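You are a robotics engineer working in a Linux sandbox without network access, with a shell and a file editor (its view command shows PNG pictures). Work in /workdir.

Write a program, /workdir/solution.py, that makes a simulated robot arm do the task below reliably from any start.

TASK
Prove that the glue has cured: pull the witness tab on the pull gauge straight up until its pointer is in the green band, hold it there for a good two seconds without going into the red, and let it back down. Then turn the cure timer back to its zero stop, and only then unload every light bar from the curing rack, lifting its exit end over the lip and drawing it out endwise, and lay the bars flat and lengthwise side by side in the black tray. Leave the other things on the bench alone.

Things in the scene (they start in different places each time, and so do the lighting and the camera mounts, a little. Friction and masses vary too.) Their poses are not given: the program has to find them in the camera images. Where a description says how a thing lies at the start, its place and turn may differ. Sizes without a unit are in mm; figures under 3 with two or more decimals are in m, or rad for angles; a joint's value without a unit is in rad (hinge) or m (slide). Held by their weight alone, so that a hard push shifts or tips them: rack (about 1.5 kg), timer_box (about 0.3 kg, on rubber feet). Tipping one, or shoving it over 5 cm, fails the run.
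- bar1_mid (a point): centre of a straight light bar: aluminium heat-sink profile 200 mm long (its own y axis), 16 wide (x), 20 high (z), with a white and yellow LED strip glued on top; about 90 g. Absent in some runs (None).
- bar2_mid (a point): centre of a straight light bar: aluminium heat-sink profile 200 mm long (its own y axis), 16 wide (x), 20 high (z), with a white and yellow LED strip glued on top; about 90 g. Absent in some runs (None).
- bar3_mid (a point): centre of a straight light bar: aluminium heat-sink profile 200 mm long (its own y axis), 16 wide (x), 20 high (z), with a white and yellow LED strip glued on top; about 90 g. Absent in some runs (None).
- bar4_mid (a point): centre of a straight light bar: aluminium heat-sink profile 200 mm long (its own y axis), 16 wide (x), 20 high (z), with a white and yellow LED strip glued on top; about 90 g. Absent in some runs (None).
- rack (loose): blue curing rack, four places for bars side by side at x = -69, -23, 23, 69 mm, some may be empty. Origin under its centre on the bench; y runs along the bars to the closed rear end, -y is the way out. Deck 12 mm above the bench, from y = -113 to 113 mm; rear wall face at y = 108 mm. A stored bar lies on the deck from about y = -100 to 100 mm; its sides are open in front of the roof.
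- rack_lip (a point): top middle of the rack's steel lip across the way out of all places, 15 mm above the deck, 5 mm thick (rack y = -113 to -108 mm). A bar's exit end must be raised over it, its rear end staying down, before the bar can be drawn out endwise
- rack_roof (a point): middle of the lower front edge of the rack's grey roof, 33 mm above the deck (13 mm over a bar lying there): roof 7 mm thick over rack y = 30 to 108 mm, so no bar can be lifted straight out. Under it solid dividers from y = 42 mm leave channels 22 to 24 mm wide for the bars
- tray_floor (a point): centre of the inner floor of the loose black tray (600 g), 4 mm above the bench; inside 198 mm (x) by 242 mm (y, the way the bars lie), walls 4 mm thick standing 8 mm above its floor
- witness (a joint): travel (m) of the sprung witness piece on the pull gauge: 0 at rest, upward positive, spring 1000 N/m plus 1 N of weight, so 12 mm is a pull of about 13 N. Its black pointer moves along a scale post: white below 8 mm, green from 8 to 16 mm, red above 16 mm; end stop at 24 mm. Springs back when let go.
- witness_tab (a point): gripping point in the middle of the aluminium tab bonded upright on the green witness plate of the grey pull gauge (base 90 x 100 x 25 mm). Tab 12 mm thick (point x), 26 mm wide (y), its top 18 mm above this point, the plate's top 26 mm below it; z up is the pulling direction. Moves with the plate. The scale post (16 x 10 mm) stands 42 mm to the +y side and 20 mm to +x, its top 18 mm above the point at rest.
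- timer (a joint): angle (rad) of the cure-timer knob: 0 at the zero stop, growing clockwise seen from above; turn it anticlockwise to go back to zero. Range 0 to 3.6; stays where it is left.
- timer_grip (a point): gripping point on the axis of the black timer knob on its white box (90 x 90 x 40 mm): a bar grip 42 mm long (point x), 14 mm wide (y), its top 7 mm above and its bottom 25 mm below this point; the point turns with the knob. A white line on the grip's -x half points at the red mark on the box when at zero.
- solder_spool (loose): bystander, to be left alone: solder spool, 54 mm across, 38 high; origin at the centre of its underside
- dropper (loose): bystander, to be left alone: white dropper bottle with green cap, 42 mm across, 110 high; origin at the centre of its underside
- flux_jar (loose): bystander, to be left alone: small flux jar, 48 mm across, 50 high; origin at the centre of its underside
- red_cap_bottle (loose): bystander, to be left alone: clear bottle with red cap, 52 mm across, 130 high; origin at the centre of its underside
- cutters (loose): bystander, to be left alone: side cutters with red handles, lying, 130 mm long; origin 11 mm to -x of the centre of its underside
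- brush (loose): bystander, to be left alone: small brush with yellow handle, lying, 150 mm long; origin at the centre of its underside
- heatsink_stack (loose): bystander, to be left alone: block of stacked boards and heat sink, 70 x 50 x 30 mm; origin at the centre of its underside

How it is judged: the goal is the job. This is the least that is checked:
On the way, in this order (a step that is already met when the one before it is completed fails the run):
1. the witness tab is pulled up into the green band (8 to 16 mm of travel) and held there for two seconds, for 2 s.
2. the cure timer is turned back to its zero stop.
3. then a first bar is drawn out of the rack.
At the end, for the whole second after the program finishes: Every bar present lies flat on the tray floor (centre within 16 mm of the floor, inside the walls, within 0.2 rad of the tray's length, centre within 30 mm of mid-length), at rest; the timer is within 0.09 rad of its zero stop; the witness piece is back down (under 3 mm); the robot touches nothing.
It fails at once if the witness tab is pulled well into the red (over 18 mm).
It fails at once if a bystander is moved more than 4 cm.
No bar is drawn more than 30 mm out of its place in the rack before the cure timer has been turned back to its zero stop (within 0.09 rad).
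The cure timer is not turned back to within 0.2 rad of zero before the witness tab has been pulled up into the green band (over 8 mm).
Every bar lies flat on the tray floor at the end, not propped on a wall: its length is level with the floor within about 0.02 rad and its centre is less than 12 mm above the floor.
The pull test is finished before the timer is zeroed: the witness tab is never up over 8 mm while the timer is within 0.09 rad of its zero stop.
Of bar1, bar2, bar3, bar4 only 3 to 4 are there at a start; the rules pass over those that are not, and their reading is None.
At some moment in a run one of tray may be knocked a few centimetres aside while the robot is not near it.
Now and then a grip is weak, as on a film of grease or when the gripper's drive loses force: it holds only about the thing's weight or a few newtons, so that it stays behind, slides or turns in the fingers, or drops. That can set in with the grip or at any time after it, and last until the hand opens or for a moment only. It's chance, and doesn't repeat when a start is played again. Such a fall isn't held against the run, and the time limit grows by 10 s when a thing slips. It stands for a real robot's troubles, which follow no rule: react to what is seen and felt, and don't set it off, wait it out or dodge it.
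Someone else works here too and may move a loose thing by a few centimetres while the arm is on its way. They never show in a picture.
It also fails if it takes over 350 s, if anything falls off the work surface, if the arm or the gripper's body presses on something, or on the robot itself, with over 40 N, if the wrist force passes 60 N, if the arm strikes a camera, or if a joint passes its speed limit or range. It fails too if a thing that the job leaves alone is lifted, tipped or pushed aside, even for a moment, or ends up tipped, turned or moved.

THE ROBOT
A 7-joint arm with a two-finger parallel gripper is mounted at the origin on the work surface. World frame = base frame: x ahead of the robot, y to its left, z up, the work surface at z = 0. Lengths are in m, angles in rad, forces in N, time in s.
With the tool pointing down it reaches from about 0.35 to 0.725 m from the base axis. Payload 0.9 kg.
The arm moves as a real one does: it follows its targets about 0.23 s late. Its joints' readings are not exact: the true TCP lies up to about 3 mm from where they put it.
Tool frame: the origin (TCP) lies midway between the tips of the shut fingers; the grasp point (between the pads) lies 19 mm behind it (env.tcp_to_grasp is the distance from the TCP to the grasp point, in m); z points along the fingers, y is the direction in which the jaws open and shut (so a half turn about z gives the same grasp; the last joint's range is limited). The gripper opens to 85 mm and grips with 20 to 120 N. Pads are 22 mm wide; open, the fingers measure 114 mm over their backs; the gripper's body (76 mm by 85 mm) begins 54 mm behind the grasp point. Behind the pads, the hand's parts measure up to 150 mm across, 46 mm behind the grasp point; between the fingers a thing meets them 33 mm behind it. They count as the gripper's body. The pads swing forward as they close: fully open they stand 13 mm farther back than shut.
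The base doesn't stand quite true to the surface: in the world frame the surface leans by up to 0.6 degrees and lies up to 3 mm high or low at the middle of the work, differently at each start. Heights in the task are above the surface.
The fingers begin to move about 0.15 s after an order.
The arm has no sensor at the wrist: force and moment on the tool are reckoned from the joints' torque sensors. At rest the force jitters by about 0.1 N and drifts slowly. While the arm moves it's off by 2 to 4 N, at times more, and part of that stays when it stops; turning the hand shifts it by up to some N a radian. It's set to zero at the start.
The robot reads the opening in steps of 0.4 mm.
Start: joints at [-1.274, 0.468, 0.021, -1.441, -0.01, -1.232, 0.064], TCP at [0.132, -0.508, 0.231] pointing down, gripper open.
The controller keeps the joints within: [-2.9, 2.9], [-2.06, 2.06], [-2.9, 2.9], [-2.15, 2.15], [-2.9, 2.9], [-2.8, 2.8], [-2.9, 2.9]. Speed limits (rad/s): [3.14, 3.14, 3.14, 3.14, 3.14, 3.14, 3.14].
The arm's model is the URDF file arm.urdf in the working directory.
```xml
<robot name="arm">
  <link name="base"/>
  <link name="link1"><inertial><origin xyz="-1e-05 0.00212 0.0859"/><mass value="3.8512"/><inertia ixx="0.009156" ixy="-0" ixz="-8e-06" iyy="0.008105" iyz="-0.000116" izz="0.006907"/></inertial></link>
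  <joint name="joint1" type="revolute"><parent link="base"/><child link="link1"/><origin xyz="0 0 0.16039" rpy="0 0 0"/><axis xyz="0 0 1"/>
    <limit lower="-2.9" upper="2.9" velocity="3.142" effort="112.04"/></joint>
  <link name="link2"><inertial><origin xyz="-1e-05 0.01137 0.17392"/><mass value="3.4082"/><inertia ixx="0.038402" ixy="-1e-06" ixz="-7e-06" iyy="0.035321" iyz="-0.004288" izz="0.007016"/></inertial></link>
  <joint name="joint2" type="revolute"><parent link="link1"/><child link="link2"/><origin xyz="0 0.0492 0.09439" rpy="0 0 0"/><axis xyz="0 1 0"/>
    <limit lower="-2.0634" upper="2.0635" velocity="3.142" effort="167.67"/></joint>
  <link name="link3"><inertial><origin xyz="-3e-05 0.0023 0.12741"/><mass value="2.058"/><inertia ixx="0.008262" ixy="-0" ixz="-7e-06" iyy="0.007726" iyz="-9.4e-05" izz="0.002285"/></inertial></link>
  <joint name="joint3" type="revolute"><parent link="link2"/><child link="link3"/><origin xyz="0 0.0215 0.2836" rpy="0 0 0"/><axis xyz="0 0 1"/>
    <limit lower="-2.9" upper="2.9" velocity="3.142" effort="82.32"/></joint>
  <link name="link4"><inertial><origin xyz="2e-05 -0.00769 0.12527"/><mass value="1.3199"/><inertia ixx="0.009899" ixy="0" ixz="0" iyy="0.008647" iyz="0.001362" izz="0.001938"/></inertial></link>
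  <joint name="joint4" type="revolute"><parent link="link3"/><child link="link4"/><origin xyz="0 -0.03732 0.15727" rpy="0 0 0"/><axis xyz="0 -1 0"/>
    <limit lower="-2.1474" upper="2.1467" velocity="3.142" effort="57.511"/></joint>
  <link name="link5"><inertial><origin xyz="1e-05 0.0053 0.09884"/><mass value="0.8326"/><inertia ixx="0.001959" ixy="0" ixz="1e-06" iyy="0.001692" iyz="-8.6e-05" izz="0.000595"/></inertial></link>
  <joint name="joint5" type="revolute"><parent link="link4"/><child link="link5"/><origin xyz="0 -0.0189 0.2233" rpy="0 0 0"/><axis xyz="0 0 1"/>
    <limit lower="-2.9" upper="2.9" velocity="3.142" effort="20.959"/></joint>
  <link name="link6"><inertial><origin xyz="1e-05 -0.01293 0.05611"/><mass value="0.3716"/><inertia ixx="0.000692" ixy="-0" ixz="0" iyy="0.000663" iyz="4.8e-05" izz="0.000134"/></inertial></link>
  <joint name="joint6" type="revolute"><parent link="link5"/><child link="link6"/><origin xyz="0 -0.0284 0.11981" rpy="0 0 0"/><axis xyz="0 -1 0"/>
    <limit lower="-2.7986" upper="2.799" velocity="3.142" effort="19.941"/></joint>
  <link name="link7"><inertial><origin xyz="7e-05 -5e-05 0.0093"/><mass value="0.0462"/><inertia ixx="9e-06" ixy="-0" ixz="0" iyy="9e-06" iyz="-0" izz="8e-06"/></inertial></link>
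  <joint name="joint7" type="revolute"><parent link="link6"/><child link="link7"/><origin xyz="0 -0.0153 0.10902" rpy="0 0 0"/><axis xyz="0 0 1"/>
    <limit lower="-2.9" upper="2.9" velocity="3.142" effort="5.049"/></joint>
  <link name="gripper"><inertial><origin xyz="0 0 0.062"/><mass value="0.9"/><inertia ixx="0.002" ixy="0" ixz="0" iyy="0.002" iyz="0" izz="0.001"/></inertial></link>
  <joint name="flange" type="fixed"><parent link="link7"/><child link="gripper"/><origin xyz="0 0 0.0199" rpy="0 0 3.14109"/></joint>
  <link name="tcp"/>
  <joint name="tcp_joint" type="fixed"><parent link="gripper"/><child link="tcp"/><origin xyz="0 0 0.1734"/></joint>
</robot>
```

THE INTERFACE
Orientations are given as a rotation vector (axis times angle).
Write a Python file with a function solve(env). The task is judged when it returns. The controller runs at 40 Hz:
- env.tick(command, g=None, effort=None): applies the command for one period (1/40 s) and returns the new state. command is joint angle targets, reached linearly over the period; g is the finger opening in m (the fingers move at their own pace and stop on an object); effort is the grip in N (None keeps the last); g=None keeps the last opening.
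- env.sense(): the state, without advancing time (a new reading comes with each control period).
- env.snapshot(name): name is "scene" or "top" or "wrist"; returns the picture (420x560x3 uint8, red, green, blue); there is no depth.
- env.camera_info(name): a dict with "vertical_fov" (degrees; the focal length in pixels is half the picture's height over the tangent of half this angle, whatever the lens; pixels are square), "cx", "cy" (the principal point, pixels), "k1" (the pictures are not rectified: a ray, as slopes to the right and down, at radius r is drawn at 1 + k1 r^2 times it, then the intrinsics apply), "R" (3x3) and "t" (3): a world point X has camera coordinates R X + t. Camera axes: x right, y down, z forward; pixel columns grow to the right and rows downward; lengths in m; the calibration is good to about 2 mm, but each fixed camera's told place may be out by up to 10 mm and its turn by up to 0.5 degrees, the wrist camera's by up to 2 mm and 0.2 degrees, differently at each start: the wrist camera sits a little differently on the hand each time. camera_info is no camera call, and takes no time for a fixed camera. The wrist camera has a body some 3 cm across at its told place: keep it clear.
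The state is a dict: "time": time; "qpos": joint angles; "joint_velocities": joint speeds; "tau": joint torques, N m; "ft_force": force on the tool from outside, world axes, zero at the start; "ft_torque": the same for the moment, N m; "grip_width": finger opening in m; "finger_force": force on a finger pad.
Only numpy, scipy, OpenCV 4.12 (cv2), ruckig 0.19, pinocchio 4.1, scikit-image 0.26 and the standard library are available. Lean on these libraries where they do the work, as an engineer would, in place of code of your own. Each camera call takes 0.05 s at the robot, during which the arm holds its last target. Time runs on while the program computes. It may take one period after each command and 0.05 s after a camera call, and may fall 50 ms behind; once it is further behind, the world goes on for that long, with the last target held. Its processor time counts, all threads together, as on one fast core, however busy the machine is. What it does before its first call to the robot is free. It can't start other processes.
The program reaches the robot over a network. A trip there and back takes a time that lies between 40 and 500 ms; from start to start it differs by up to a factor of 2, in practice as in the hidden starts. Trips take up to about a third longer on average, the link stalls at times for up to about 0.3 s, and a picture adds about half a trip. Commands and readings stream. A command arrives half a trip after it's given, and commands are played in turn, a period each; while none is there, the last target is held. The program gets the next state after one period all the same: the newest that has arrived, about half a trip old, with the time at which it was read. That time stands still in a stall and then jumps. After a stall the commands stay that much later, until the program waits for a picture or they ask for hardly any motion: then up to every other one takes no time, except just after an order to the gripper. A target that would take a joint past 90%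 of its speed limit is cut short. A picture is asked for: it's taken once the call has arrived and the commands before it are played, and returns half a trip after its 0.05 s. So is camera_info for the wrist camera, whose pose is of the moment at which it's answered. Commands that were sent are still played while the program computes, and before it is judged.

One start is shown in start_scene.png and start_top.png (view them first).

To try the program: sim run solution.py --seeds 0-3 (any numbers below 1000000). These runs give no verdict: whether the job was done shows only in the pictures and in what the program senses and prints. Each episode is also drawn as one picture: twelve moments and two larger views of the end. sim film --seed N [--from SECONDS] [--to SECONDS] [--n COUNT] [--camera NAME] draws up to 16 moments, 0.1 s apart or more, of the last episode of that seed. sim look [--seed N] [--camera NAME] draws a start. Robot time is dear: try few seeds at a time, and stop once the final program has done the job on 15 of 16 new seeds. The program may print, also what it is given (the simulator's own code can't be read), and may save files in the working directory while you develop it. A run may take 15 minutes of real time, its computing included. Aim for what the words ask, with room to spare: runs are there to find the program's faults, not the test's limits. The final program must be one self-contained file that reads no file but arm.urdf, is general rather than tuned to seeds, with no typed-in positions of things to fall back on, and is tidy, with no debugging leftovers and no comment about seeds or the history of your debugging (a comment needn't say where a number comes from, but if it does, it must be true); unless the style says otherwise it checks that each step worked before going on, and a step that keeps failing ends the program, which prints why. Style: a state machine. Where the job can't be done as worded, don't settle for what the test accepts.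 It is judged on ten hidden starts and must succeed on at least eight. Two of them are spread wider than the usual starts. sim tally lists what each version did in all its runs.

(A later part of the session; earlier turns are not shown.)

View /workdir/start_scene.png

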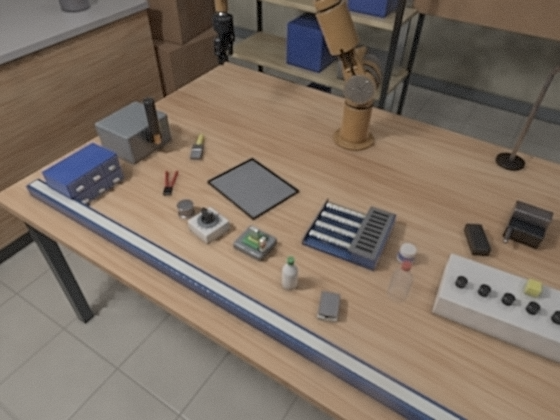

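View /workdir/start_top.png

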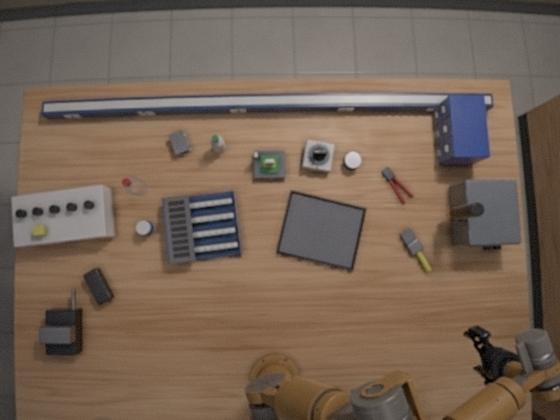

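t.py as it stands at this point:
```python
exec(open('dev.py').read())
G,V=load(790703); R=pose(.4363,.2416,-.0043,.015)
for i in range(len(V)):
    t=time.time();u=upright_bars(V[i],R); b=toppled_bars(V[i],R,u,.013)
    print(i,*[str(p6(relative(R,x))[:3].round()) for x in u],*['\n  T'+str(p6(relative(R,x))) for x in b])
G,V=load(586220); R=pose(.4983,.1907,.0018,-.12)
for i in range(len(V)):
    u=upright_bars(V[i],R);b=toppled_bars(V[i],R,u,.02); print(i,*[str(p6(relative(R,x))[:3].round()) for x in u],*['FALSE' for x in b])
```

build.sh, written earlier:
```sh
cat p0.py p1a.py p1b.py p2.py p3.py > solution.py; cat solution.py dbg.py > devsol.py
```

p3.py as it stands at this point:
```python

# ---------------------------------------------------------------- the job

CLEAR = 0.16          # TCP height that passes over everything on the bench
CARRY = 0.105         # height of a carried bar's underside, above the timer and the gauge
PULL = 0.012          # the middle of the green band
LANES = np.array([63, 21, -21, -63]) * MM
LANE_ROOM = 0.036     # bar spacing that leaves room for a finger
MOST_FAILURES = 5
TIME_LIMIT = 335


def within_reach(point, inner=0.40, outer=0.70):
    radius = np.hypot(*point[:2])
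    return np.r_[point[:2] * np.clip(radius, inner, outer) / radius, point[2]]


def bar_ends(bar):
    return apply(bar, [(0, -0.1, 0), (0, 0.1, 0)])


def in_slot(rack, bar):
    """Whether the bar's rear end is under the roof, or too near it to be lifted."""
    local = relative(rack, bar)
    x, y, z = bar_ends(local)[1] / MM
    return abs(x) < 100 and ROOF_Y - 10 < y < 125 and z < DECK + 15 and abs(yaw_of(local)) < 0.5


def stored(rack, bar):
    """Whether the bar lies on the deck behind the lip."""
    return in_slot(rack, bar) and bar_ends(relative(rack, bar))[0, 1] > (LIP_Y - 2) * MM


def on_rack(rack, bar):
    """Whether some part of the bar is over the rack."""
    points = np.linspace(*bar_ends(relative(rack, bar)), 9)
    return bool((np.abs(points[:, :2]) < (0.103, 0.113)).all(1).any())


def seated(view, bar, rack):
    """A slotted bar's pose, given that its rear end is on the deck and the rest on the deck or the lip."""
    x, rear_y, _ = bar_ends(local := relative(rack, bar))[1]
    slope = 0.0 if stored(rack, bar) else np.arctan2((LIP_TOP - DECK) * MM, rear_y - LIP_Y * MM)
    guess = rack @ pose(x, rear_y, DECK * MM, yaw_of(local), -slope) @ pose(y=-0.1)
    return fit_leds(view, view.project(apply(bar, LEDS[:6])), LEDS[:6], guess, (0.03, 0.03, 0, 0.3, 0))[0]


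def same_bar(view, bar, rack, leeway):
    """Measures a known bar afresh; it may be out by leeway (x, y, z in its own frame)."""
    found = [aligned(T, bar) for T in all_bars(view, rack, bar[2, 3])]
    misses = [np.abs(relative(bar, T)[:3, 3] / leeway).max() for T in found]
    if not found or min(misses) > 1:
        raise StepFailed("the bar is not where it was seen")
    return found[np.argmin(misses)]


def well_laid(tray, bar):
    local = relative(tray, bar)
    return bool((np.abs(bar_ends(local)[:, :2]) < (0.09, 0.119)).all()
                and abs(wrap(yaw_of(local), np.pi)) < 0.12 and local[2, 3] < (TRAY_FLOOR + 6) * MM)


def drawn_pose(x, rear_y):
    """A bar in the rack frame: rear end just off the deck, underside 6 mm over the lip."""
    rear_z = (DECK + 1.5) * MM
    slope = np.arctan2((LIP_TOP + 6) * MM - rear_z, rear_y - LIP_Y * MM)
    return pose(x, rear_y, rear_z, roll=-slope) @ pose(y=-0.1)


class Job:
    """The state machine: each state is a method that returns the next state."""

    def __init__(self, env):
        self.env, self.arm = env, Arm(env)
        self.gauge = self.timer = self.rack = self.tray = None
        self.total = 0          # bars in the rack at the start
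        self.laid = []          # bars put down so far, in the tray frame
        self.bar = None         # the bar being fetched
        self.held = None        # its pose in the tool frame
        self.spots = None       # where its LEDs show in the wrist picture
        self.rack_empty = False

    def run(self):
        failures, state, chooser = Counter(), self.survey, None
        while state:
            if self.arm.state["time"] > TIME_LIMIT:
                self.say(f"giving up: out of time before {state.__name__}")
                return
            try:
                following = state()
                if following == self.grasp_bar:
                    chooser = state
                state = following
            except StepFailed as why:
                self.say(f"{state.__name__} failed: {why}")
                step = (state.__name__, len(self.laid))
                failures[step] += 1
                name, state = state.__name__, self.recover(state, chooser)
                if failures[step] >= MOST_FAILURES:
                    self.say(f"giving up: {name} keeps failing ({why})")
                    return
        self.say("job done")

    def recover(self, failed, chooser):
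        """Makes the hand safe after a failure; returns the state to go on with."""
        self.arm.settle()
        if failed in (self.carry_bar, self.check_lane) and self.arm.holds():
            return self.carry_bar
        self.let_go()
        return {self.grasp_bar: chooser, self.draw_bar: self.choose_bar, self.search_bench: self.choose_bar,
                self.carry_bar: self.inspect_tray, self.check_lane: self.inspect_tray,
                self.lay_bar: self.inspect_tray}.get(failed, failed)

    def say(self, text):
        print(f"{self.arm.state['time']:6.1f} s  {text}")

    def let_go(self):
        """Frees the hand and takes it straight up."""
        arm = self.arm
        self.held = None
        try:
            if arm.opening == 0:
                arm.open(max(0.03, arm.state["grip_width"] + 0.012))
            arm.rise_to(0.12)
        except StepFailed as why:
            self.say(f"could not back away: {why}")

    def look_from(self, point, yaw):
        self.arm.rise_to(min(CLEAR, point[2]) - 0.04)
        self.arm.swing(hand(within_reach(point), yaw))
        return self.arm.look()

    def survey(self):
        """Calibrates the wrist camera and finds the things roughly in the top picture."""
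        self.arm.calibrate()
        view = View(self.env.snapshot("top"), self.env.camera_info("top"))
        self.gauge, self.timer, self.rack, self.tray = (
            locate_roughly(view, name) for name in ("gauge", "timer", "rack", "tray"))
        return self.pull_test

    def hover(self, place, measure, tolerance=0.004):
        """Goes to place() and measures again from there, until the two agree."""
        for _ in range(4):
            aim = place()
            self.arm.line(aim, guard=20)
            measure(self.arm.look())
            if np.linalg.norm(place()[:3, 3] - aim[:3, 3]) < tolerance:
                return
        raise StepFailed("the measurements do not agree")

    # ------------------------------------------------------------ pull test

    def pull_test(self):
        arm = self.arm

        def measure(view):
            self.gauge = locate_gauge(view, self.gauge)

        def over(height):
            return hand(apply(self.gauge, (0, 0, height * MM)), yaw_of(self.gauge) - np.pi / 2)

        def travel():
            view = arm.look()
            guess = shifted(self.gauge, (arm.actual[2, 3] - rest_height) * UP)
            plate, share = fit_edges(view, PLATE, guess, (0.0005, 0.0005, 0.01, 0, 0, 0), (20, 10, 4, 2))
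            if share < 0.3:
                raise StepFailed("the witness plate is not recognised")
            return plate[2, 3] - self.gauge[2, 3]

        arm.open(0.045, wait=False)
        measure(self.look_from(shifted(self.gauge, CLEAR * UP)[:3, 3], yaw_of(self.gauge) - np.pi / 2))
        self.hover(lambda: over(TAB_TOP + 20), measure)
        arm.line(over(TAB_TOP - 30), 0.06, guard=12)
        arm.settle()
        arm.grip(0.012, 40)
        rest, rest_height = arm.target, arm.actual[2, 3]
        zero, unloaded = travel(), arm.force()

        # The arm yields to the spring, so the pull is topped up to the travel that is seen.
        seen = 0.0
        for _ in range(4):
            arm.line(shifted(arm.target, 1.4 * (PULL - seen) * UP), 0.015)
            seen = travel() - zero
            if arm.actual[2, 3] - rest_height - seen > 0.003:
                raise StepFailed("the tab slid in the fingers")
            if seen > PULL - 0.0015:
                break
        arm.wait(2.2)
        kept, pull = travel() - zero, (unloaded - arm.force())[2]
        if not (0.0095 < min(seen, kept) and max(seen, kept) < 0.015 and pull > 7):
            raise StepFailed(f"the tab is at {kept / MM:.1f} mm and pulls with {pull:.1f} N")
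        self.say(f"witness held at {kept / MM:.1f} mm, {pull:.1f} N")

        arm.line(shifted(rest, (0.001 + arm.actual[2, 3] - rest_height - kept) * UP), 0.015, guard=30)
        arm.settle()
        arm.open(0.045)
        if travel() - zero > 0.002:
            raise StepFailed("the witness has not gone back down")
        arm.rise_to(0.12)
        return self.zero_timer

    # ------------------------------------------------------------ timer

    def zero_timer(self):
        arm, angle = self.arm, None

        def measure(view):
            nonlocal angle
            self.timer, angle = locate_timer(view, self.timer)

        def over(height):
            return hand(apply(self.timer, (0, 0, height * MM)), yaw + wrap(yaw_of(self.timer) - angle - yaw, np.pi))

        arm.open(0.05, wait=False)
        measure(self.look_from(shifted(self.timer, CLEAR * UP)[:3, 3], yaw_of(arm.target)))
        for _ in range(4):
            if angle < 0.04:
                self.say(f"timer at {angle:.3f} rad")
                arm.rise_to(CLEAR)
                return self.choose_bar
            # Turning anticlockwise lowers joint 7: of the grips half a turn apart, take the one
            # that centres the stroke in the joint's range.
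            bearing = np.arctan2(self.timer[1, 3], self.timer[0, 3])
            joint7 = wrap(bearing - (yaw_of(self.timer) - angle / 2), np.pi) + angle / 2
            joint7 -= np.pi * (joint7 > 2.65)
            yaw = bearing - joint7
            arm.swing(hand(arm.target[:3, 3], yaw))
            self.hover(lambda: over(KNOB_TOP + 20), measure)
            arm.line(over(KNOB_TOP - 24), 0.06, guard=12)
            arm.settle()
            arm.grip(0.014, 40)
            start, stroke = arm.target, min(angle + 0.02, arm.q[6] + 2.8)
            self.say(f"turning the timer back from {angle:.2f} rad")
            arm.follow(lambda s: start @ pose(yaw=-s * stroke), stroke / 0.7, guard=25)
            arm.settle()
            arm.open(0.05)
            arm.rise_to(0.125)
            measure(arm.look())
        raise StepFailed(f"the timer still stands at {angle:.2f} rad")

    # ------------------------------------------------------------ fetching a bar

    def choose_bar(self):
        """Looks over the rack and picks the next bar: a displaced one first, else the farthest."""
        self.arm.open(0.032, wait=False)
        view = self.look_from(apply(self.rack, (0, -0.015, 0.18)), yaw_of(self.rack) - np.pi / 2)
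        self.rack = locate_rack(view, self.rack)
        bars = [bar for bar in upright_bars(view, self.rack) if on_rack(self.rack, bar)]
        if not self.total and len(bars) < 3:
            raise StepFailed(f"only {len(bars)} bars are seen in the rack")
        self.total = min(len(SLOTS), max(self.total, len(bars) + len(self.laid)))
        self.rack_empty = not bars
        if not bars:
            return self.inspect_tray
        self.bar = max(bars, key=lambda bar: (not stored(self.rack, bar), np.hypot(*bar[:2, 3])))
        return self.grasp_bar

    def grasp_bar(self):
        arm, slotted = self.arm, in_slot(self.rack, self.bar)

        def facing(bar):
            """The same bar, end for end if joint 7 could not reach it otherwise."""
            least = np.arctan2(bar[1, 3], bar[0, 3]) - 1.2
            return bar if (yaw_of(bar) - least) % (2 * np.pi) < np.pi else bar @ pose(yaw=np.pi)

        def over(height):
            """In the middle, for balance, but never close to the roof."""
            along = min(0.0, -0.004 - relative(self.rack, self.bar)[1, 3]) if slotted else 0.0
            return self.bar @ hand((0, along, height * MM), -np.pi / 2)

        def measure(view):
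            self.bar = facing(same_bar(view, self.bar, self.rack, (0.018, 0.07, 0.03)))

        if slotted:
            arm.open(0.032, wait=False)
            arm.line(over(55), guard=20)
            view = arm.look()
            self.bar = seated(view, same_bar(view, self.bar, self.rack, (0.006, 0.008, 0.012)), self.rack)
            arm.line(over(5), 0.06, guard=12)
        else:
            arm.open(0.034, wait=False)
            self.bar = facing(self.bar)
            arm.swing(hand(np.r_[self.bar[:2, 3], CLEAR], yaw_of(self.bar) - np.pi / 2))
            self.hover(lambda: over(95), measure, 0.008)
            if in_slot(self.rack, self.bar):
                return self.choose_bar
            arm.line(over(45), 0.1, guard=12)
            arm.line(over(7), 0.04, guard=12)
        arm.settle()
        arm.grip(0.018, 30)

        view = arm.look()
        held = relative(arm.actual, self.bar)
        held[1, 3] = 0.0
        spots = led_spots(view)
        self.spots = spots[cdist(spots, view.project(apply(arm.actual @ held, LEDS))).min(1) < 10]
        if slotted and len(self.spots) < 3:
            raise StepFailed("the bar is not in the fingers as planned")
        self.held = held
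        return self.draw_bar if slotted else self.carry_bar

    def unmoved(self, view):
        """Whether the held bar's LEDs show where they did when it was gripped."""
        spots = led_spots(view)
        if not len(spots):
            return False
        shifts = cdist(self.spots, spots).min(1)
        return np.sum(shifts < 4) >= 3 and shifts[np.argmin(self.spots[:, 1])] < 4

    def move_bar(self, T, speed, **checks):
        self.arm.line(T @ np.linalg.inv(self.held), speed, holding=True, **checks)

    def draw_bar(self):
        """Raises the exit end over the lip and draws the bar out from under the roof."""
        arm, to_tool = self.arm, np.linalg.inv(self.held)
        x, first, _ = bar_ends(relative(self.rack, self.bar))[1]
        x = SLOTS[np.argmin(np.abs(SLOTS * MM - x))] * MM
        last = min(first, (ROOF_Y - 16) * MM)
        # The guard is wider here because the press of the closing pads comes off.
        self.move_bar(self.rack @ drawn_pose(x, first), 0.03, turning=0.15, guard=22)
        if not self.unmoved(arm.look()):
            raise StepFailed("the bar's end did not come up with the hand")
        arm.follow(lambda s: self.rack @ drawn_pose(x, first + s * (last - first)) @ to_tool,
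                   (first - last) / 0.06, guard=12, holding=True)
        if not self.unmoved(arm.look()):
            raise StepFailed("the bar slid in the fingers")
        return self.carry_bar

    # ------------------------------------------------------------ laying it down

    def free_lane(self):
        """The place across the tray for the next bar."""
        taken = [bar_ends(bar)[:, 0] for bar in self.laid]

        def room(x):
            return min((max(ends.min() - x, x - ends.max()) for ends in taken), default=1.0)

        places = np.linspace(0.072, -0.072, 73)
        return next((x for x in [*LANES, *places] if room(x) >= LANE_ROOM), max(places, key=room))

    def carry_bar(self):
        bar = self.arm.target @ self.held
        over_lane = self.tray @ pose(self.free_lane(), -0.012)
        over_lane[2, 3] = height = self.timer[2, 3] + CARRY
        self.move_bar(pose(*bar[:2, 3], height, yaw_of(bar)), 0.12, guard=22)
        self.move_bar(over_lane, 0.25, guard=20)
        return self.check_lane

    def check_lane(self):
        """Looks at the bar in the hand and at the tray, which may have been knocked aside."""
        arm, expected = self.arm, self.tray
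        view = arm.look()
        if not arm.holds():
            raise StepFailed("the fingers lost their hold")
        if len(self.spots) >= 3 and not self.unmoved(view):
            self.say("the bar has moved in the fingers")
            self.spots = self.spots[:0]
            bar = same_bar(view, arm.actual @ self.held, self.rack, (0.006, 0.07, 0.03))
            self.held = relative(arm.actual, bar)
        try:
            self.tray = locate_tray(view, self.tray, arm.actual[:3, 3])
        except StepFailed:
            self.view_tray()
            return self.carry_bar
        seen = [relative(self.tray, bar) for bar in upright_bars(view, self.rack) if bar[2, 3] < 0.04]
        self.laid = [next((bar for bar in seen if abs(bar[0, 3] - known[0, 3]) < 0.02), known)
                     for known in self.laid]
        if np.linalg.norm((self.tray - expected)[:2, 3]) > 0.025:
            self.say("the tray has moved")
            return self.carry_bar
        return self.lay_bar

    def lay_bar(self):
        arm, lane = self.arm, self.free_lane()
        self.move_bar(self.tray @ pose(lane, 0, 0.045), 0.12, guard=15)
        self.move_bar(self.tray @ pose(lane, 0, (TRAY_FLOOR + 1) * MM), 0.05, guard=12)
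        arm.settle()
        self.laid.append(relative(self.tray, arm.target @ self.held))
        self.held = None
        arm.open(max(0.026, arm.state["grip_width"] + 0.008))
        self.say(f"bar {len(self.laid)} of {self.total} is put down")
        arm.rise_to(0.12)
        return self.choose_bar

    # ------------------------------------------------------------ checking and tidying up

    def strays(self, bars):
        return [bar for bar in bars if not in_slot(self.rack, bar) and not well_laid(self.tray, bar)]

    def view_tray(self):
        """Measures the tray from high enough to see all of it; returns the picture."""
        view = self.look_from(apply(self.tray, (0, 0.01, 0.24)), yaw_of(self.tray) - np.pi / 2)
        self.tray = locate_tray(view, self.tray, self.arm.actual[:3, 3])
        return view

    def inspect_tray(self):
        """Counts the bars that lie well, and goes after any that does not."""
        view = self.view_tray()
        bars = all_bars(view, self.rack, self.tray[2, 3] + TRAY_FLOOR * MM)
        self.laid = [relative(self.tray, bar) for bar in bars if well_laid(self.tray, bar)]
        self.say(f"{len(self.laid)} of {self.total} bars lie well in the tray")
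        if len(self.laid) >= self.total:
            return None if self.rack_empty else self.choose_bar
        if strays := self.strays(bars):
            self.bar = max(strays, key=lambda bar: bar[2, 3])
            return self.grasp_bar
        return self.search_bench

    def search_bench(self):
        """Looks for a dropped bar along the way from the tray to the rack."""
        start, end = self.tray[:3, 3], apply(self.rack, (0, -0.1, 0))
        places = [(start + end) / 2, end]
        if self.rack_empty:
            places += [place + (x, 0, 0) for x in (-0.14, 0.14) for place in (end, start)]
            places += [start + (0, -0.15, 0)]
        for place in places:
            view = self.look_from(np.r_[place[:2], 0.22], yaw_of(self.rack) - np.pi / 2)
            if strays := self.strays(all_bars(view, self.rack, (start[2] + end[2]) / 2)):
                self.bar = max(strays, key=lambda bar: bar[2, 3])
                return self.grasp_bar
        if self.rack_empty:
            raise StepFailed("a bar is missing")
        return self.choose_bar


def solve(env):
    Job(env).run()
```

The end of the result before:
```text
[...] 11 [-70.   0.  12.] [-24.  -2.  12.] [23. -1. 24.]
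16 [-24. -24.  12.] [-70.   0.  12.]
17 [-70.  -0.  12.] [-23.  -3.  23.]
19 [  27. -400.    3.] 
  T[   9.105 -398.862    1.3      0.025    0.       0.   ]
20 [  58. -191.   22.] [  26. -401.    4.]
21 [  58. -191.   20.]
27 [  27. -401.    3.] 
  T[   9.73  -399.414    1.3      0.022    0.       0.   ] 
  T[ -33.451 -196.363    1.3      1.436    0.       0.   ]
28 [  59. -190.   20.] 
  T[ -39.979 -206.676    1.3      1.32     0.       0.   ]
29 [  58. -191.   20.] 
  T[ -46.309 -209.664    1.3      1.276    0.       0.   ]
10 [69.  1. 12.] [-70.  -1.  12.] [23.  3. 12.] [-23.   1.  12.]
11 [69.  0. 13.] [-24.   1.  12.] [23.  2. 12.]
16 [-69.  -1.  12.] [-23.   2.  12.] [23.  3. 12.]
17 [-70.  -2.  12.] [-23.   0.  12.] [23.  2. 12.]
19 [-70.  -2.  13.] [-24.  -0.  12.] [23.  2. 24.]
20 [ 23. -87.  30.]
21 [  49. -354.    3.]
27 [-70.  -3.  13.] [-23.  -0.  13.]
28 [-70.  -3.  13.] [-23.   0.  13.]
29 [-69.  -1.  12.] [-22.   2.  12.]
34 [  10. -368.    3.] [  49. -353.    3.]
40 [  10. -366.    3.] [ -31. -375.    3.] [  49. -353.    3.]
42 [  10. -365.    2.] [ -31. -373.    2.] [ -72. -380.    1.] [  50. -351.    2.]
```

```bash
cd /workdir; python - <<'E'
s=open('p3.py').read()
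s=s.replace('''        return [bar for bar in bars if not in_slot(self.rack, bar) and not well_laid(self.tray, bar)]''',
'''        """The bars that are neither in the tray as they should be nor still waiting on the rack."""
        return [bar for bar in bars if not well_laid(self.tray, bar)
                and (self.rack_empty or not over_rack(self.rack, bar[None, :3, 3]))]''')
a=s.index('def on_rack'); b=s.index('def seated')
s=s[:a]+'''def over_rack(rack, points):
    """Whether any of the points is over the rack."""
    return bool((np.abs(apply(np.linalg.inv(rack), points)[:, :2]) < (0.103, 0.113)).all(1).any())


'''+s[b:]
s=s.replace("if on_rack(self.rack, bar)]","if over_rack(self.rack, bar_ends(bar))]")
open('p3.py','w').write(s)
E
cat > injc.py <<'E'

# ---- injected drops (development only)
_survey=Job.survey
def survey(j): _survey(j); j.arm.swing(hand(within_reach(np.r_[j.tray[:2,3],.2]),-1.57)); return j.choose_bar
Job.survey=survey
def drop_after(k,close=True):
    t=Arm.tick; n=[0]
    def tick(a):
        n[0]+=1
        if n[0]==k: a.opening=.019
        if n[0]==k+12: a.opening=0; Arm.tick=t
        t(a)
    Arm.tick=tick
_carry=Job.carry_bar; _draw=Job.draw_bar; N=[0,0]
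def put(j,T,P):
    a=j.arm; bar=a.target@j.held
    j.move_bar(pose(*bar[:2,3],CARRY,yaw_of(bar)),.12)
    j.move_bar(shifted(T,CARRY*UP),.25); j.move_bar(T@P,.1); a.settle(); a.open(.045); a.wait(.5)
    a.rise_to(.12); a.line(hand(a.target[:3,3],-1.57)); raise StepFailed('INJECTED')
def carry_bar(j):
    N[0]+=1
    if MODE==0:
        if N[0]==1: drop_after(60)
        if N[0]==4: put(j,j.tray@pose(0,.02,0,.6),pose(z=.035))
    else:
        if N[0]==2: put(j,pose(*((j.tray[:2,3]+j.rack[:2,3])/2+[.0,-.02]),0,-1.2),pose(z=.055,pitch=.7))
        if N[0]==4: drop_after(12)
    return _carry(j)
def draw_bar(j):
    N[1]+=1
    if MODE==0 and N[1]==2: drop_after(105)
    return _draw(j)
Job.carry_bar=carry_bar; Job.draw_bar=draw_bar
E
sh build.sh; for m in 0 1; do (cat devsol.py injc.py; echo MODE=$m) > devinj$m.py; done
(sim run devinj0.py --seeds 7 > o0.txt 2>&1 &  sim run devinj1.py --seeds 8 > o1.txt 2>&1; wait); cat o0.txt o1.txt
```

```text
seed 7: stopped at 335.79 s: the program stopped with an error, or used up its computing time (335.79 s, 3.75 s of it while the program computed)
  peaks (forces smoothed over 0.04 s; joint_speed as a share of its limit): {'wrist_N': 11.0, 'joint_speed': 0.44}; upsets: ['tray knocked at 13.7 s']
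  printed:
    Traceback (most recent call last):
      File "/workdir/devinj0.py", line 1134, in solve
        pickle.dump(LOG,open(name+'.pkl','wb')); open(name+'.txt','w').write('\n'.join(LOG['text'])+'\n')
        ~~~~~~~~~~~^^^^^^^^^^^^^^^^^^^^^^^^^^^^
    OSError: [Errno 27] File too large
      15.2 s  carry_bar failed: the fingers lost their hold
      18.4 s  0 of 4 bars lie well in the tray
      27.7 s  the tray has moved
      29.3 s  the tray has moved
      35.0 s  carry_bar failed: INJECTED
      37.1 s  0 of 4 bars lie well in the tray
      46.1 s  the tray has moved
      47.7 s  the tray has moved
      49.4 s  the tray has moved
      51.0 s  the tray has moved
      52.6 s  the tray has moved
      54.2 s  the tray has moved
      55.8 s  the tray has moved
      57.4 s  the tray has moved
      59.0 s  the tray has moved
      60.8 s  the tray has moved
      62.4 s  the tray has moved
      64.0 s  the tray has moved
      65.6 s  the tray has moved
      67.2 s  the tray has moved
      68.8 s  the tray has moved
      70.4 s  the tray has moved
      72.0 s  the tray has moved
      73.6 s  the tray has moved
      75.2 s  the tray has moved
      76.8 s  the tray has moved
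      78.4 s  the tray has moved
      80.0 s  the tray has moved
      81.6 s  the tray has moved
      83.2 s  the tray has moved
      84.8 s  the tray has moved
      86.3 s  the tray has moved
      87.9 s  the tray has moved
      89.6 s  the tray has moved
      91.2 s  the tray has moved
      92.8 s  the tray has moved
      94.3 s  the tray has moved
      95.9 s  the tray has moved
      97.7 s  the tray has moved
      99.3 s  the tray has moved
     100.9 s  the tray has moved
     102.6 s  the tray has moved
     104.3 s  the tray has moved
     105.9 s  the tray has moved
     107.6 s  the tray has moved
     109.2 s  the tray has moved
     110.8 s  the tray has moved
     112.4 s  the tray has moved
     114.0 s  the tray has moved
     115.7 s  the tray has moved
     117.2 s  the tray has moved
     118.9 s  the tray has moved
     120.5 s  the tray has moved
     122.1 s  the tray has moved
     123.7 s  the tray has moved
     125.4 s  the tray has moved
     127.0 s  the tray has moved
     128.7 s  the tray has moved
     130.3 s  the tray has moved
     131.9 s  the tray has moved
     133.5 s  the tray has moved
     135.2 s  the tray has moved
     136.8 s  the tray has moved
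     138.4 s  the tray has moved
     140.0 s  the tray has moved
     141.6 s  the tray has moved
     145.9 s  bar 1 of 4 is put down
     156.4 s  draw_bar failed: the fingers lost their hold
     169.6 s  the tray has moved
     171.5 s  the tray has moved
     173.1 s  the tray has moved
     174.8 s  the tray has moved
     176.3 s  the tray has moved
     177.9 s  the tray has moved
     179.5 s  the tray has moved
     181.1 s  the tray has moved
     182.7 s  the tray has moved
     184.3 s  the tray has moved
     185.8 s  the tray has moved
     187.5 s  the tray has moved
     189.1 s  the tray has moved
     190.7 s  the tray has moved
     192.3 s  the tray has moved
     193.9 s  the tray has moved
     195.6 s  the tray has moved
     197.2 s  the tray has moved
     198.8 s  the tray has moved
     200.4 s  the tray has moved
     201.9 s  the tray has moved
     203.5 s  the tray has moved
     205.1 s  the tray has moved
     206.7 s  the tray has moved
     208.3 s  the tray has moved
     209.9 s  the tray has moved
     211.5 s  the tray has moved
     213.0 s  the tray has moved
     214.6 s  the tray has moved
     216.2 s  the tray has moved
     217.9 s  the tray has moved
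     219.6 s  the tray has moved
     221.2 s  the tray has moved
     222.8 s  the tray has moved
     224.5 s  the tray has moved
     226.0 s  the tray has moved
     227.6 s  the tray has moved
     229.5 s  the tray has moved
     231.1 s  the tray has moved
     232.7 s  the tray has moved
     234.3 s  the tray has moved
     235.9 s  the tray has moved
     237.4 s  the tray has moved
     239.1 s  the tray has moved
     240.7 s  the tray has moved
     242.3 s  the tray has moved
     243.9 s  the tray has moved
     245.6 s  the tray has moved
     247.2 s  the tray has moved
     248.9 s  the tray has moved
     250.5 s  the tray has moved
     252.1 s  the tray has moved
     253.8 s  the tray has moved
     255.4 s  the tray has moved
     257.0 s  the tray has moved
     258.7 s  the tray has moved
     260.3 s  the tray has moved
     262.0 s  the tray has moved
     263.8 s  the tray has moved
     265.4 s  the tray has moved
     267.0 s  the tray has moved
     268.5 s  the tray has moved
     270.2 s  the tray has moved
     271.8 s  the tray has moved
     273.5 s  the tray has moved
     275.1 s  the tray has moved
     276.8 s  the tray has moved
     278.4 s  the tray has moved
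     280.0 s  the tray has moved
     281.6 s  the tray has moved
     283.2 s  the tray has moved
     284.9 s  the tray has moved
     286.4 s  the tray has moved
     288.0 s  the tray has moved
     289.6 s  the tray has moved
     291.2 s  the tray has moved
     292.8 s  the tray has moved
     294.4 s  the tray has moved
     296.0 s  the tray has moved
     297.6 s  the tray has moved
     299.2 s  the tray has moved
     300.9 s  the tray has moved
     302.5 s  the tray has moved
     304.1 s  the tray has moved
     305.6 s  the tray has moved
     307.3 s  the tray has moved
     308.9 s  the tray has moved
     310.4 s  the tray has moved
     312.0 s  the tray has moved
     313.6 s  the tray has moved
     315.1 s  the tray has moved
     316.8 s  the tray has moved
     318.4 s  the tray has moved
     319.9 s  the tray has moved
     321.5 s  the tray has moved
     323.1 s  the tray has moved
     324.7 s  the tray has moved
     326.2 s  the tray has moved
     327.9 s  the tray has moved
     329.4 s  the tray has moved
     331.0 s  the tray has moved
     332.6 s  the tray has moved
     334.1 s  the tray has moved
     335.7 s  the tray has moved
     335.7 s  giving up: out of time before carry_bar
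    d/run_963516
seed 7 drawn, picture: /workdir/pics/film_43_7.png
1 run
seed 8: ran (122.7 s, 1.88 s of it while the program computed)
  peaks (forces smoothed over 0.04 s; joint_speed as a share of its limit): {'wrist_N': 13.23, 'joint_speed': 0.51}; upsets: ['tray was moved 16 mm at 25.8 s', 'tray knocked at 31.5 s']
  printed:
      11.6 s  draw_bar failed: the bar's end did not come up with the hand
      29.9 s  bar 1 of 4 is put down
      49.9 s  carry_bar failed: INJECTED
      52.1 s  1 of 4 bars lie well in the tray
      65.5 s  bar 2 of 4 is put down
      77.7 s  carry_bar failed: the fingers lost their hold
      81.3 s  2 of 4 bars lie well in the tray
      97.7 s  bar 3 of 4 is put down
     115.8 s  bar 4 of 4 is put down
     121.2 s  4 of 4 bars lie well in the tray
     121.2 s  job done
    d/run_515926
seed 8 drawn, picture: /workdir/pics/film_42_8.png
1 run
```

```bash
cd /workdir; cat > t.py <<'E'
exec(open('dev.py').read())
u=pickle._Unpickler(open('d/run_963516.pkl','rb'))
try: u.load()
except Exception as e: print(repr(e))
vs=[x for x in u.memo.values() if isinstance(x,tuple) and len(x)==4 and isinstance(x[0],np.ndarray) and x[0].ndim==3]
print(len(vs),[round(v[3],1) for v in vs][:30])
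pickle.dump({'views':vs[:30]},open('d/run_963516.pkl','wb'))
E
python t.py; cat > t.py <<'E'
exec(open('dev.py').read())
G,V=load(963516); ims=[]; T=pose(.44,-.14,0,-.09)
for i in (5,9,10,11,12,17,18,19,20):
    n=near(V[i],'tray',T,.004); print(i,p6(n),V[i].eye); ims.append(draw(V[i],[(n,TRAY)],1))
grid(ims,3)
E
python t.py; grep -v move d/run_515926.txt | cut -c1-120 | sed -n '1,400p' | egrep -v 'view .* (draw|grasp)'
```

View /workdir/m.png

View /workdir/pics/film_42_8.png

```text
EOFError()
95 [4.8, 6.5, 9.4, 11.0, 13.5, 18.4, 20.5, 24.3, 27.7, 29.3, 37.1, 39.1, 42.8, 46.1, 47.7, 49.4, 51.0, 52.6, 54.2, 55.8, 57.4, 59.0, 60.8, 62.4, 64.0, 65.6, 67.2, 68.8, 70.4, 72.0]
5 [ 360.    -188.       0.       0.083    0.       0.   ] [ 0.418 -0.276  0.383]
9 [ 360.    -188.       0.       0.083    0.       0.   ] [ 0.432 -0.343  0.255]
10 [ 360.    -184.       0.       0.083    0.       0.   ] [ 0.362 -0.26   0.379]
11 [ 360.   -184.      0.      0.17    0.      0.  ] [ 0.406 -0.23   0.239]
12 [ 360.    -200.       0.       0.257    0.       0.   ] [ 0.405 -0.231  0.151]
17 [ 360.    -184.       0.       0.083    0.       0.   ] [ 0.423 -0.273  0.255]
18 [ 360.    -188.       0.       0.083    0.       0.   ] [ 0.432 -0.344  0.255]
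19 [ 360.    -184.       0.       0.083    0.       0.   ] [ 0.423 -0.272  0.255]
20 [ 360.    -188.       0.       0.083    0.       0.   ] [ 0.432 -0.344  0.255]
   0.2 mount [  82.61     7.417 -143.038    1.57    -0.322   -0.001]
   5.0 view 0 look_from F [0.518 1.907 0.169] w 0.032 ff 0.0
   5.0   rack [442.439 226.077  -1.876   0.059   0.      0.   ] 0.84
   5.0    bar [69.197  0.499 12.215  0.003  0.011 -0.   ] z 10.3
   5.0    bar [23.058 -0.676 12.116  0.001  0.012  0.   ] z 10.2
   5.0    bar [-23.135  -1.203  12.642   0.001   0.002   0.   ] z 10.8
   5.0    bar [-69.43    0.869  12.256  -0.004   0.022   0.   ] z 10.4
   6.8    bar [23.083 -1.459 12.254 -0.     0.003  0.   ] z 10.4
   6.8    bar [-23.17   -1.58   12.483   0.      0.001   0.   ] z 10.6
   6.8    bar [69.398 -0.351 12.414 -0.001 -0.001 -0.   ] z 10.5
  11.6 SAY draw_bar failed: the bar's end did not come up with the hand
  14.4 view 4 look_from F [ 1.411  1.567 -1.033] w 0.032 ff 0.0
  14.4   rack [442.579 226.015  -1.821   0.058   0.      0.   ] 0.8
  14.4    bar [23.057 -0.855 11.833  0.003  0.012 -0.   ] z 10.0
  14.4    bar [-23.153  -1.3    12.325   0.001   0.002   0.   ] z 10.5
  14.4    bar [68.93   1.354 12.494  0.002  0.011  0.   ] z 10.7
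  14.4    bar [-69.454   0.087  12.613   0.001   0.006  -0.   ] z 10.8
  16.3    bar [22.994 -1.26  12.27  -0.     0.006  0.   ] z 10.4
  16.3    bar [-23.168  -1.761  12.685   0.004  -0.005   0.   ] z 10.9
  16.3    bar [69.056  1.023 12.074 -0.     0.003 -0.   ] z 10.3
  27.2 view 9 check_lane F [-0.583  2.14  -1.104] w 0.0152 ff 32.0
  27.2   tray [ 469.151 -217.321   -1.143   -0.01     0.       0.   ] 0.87
  29.9 SAY bar 1 of 4 is put down
  32.9 view 10 look_from F [-0.61  -0.419 -0.752] w 0.032 ff 0.0
  32.9   rack [442.326 225.943  -1.677   0.058   0.      0.   ] 0.8
  32.9    bar [23.084 -0.86  12.097  0.001  0.002 -0.   ] z 10.4
  32.9    bar [-23.117  -0.759  11.874   0.      0.011   0.   ] z 10.2
  32.9    bar [-69.2     0.307  12.663  -0.001   0.005  -0.   ] z 11.0
  34.6    bar [23.452 -1.766 12.365 -0.     0.005 -0.   ] z 10.7
  34.6    bar [-22.774  -2.076  12.52   -0.     -0.002   0.   ] z 10.8
  34.6    bar [-68.948  -0.723  12.799   0.003  -0.006   0.   ] z 11.1
  49.9 SAY carry_bar failed: INJECTED
  52.1 view 15 look_from F [0.771 2.384 0.304] w 0.0448 ff 0.0
  52.1   tray [ 486.168 -190.147   -3.386   -0.018    0.       0.   ] 0.83
  52.1    bar [  78.248 -427.494    4.231   -0.075   -0.001    0.   ] z 2.6
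  52.1    TOPPLED [  -4.09  -235.34     2.291   -1.206    0.       0.   ] z 0.6
  52.1 SAY 1 of 4 bars lie well in the tray
  55.0 view 16 hover F [-1.425  4.503 -0.468] w 0.034 ff 0.0
  55.0    TOPPLED [  -5.397 -235.539    2.291   -1.203    0.       0.   ] z 0.6
  62.9 view 18 check_lane F [ 0.267  2.283 -1.6  ] w 0.0188 ff 31.8
  62.9   tray [ 485.208 -190.949   -1.679   -0.018    0.       0.   ] 0.92
  62.9    bar [  77.909 -427.543    3.929   -0.074    0.003    0.   ] z 2.3
  65.5 SAY bar 2 of 4 is put down
  68.4 view 19 look_from F [ 0.017  1.85  -0.418] w 0.032 ff 0.0
  68.4   rack [442.348 226.144  -1.892   0.058   0.      0.   ] 0.78
  68.4    bar [-23.108  -1.251  12.508   0.001   0.005  -0.   ] z 10.6
  68.4    bar [-69.439   0.306  12.324  -0.001   0.008   0.   ] z 10.4
  70.2    bar [-22.623  -2.545  12.843  -0.001   0.002   0.   ] z 11.0
  70.2    bar [-68.824  -1.245  13.006   0.001  -0.005   0.   ] z 11.1
  77.7 SAY carry_bar failed: the fingers lost their hold
  81.3 view 24 look_from F [ 1.261  2.708 -0.962] w 0.030000000000000002 ff 0.0
  81.3   tray [ 485.727 -190.513   -3.398   -0.018    0.       0.   ] 0.92
  81.3    bar [  77.954 -427.589    4.069   -0.075   -0.      -0.   ] z 2.2
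  81.3    TOPPLED [  39.824 -419.947    2.494   -0.077    0.       0.   ] z 0.6
  81.3 SAY 2 of 4 bars lie well in the tray
  82.9 view 25 look_from F [0.819 1.564 0.55 ] w 0.030000000000000002 ff 0.0
  84.5 view 26 look_from F [ 0.965  2.71  -0.713] w 0.030000000000000002 ff 0.0
  84.5    bar [-25.911 -83.334  23.027   0.011  -0.107  -0.   ] z 21.1
  84.5    bar [-68.306  -1.723  14.406   0.008  -0.038   0.   ] z 12.5
  85.8 view 27 look_from F [-0.066  0.939 -0.154] w 0.032 ff 0.0
  85.8   rack [442.558 226.13   -2.067   0.059   0.      0.   ] 0.74
  85.8    bar [-26.722 -84.409  23.046   0.011  -0.11   -0.   ] z 21.0
  85.8    bar [-69.396   0.161  12.742   0.      0.002  -0.   ] z 10.7
  87.4 view 28 hover F [-0.511  1.388  0.516] w 0.034 ff 0.0
  87.4    bar [-26.215 -85.42   25.041   0.01   -0.124   0.   ] z 23.0
  95.0 view 30 check_lane F [ 0.257  1.892 -1.   ] w 0.0152 ff 33.8
  95.0   tray [ 485.57  -191.486   -1.96    -0.019    0.       0.   ] 0.88
  95.0    bar [  77.208 -428.625    4.453   -0.077   -0.006    0.   ] z 2.4
  97.7 SAY bar 3 of 4 is put down
 100.6 view 31 look_from F [0.01  0.356 0.17 ] w 0.032 ff 0.0
 100.6   rack [442.527 225.839  -1.648   0.059   0.      0.   ] 0.82
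 100.6    bar [-69.368   0.736  12.25   -0.002   0.008  -0.   ] z 10.6
 102.5    bar [-68.888  -1.137  12.686  -0.002   0.002   0.   ] z 11.0
 113.0 view 36 check_lane F [ 0.58   2.584 -0.56 ] w 0.0152 ff 31.0
 113.0   tray [ 486.214 -192.432   -2.558   -0.023    0.       0.   ] 0.82
 113.0    bar [  77.507 -428.612    4.037   -0.076    0.001   -0.   ] z 2.4
 113.0    bar [  -2.147 -418.052    4.463   -0.08    -0.001    0.   ] z 2.8
 113.0    bar [  26.913 -440.904   -9.209   -0.076    0.003    0.   ] z -10.9
 115.8 SAY bar 4 of 4 is put down
 119.0 view 37 look_from F [ 1.402  1.036 -0.051] w 0.032 ff 0.0
 119.0   rack [442.488 226.087  -1.745   0.059   0.      0.   ] 0.85
 121.2 view 38 look_from F [-1.203  2.805 -1.167] w 0.032 ff 0.0
 121.2   tray [ 485.411 -190.674   -3.699   -0.018    0.       0.   ] 0.84
 121.2    bar [  77.296 -427.922    3.722   -0.076   -0.003    0.   ] z 2.0
 121.2    bar [  -2.387 -417.383    3.94    -0.078    0.003    0.   ] z 2.2
 121.2    bar [ -43.818 -414.562    4.338   -0.079   -0.005   -0.   ] z 2.6
 121.2    TOPPLED [  39.141 -420.163    2.046   -0.078    0.       0.   ] z 0.3
 121.2 SAY 4 of 4 bars lie well in the tray
 121.2 SAY job done
```

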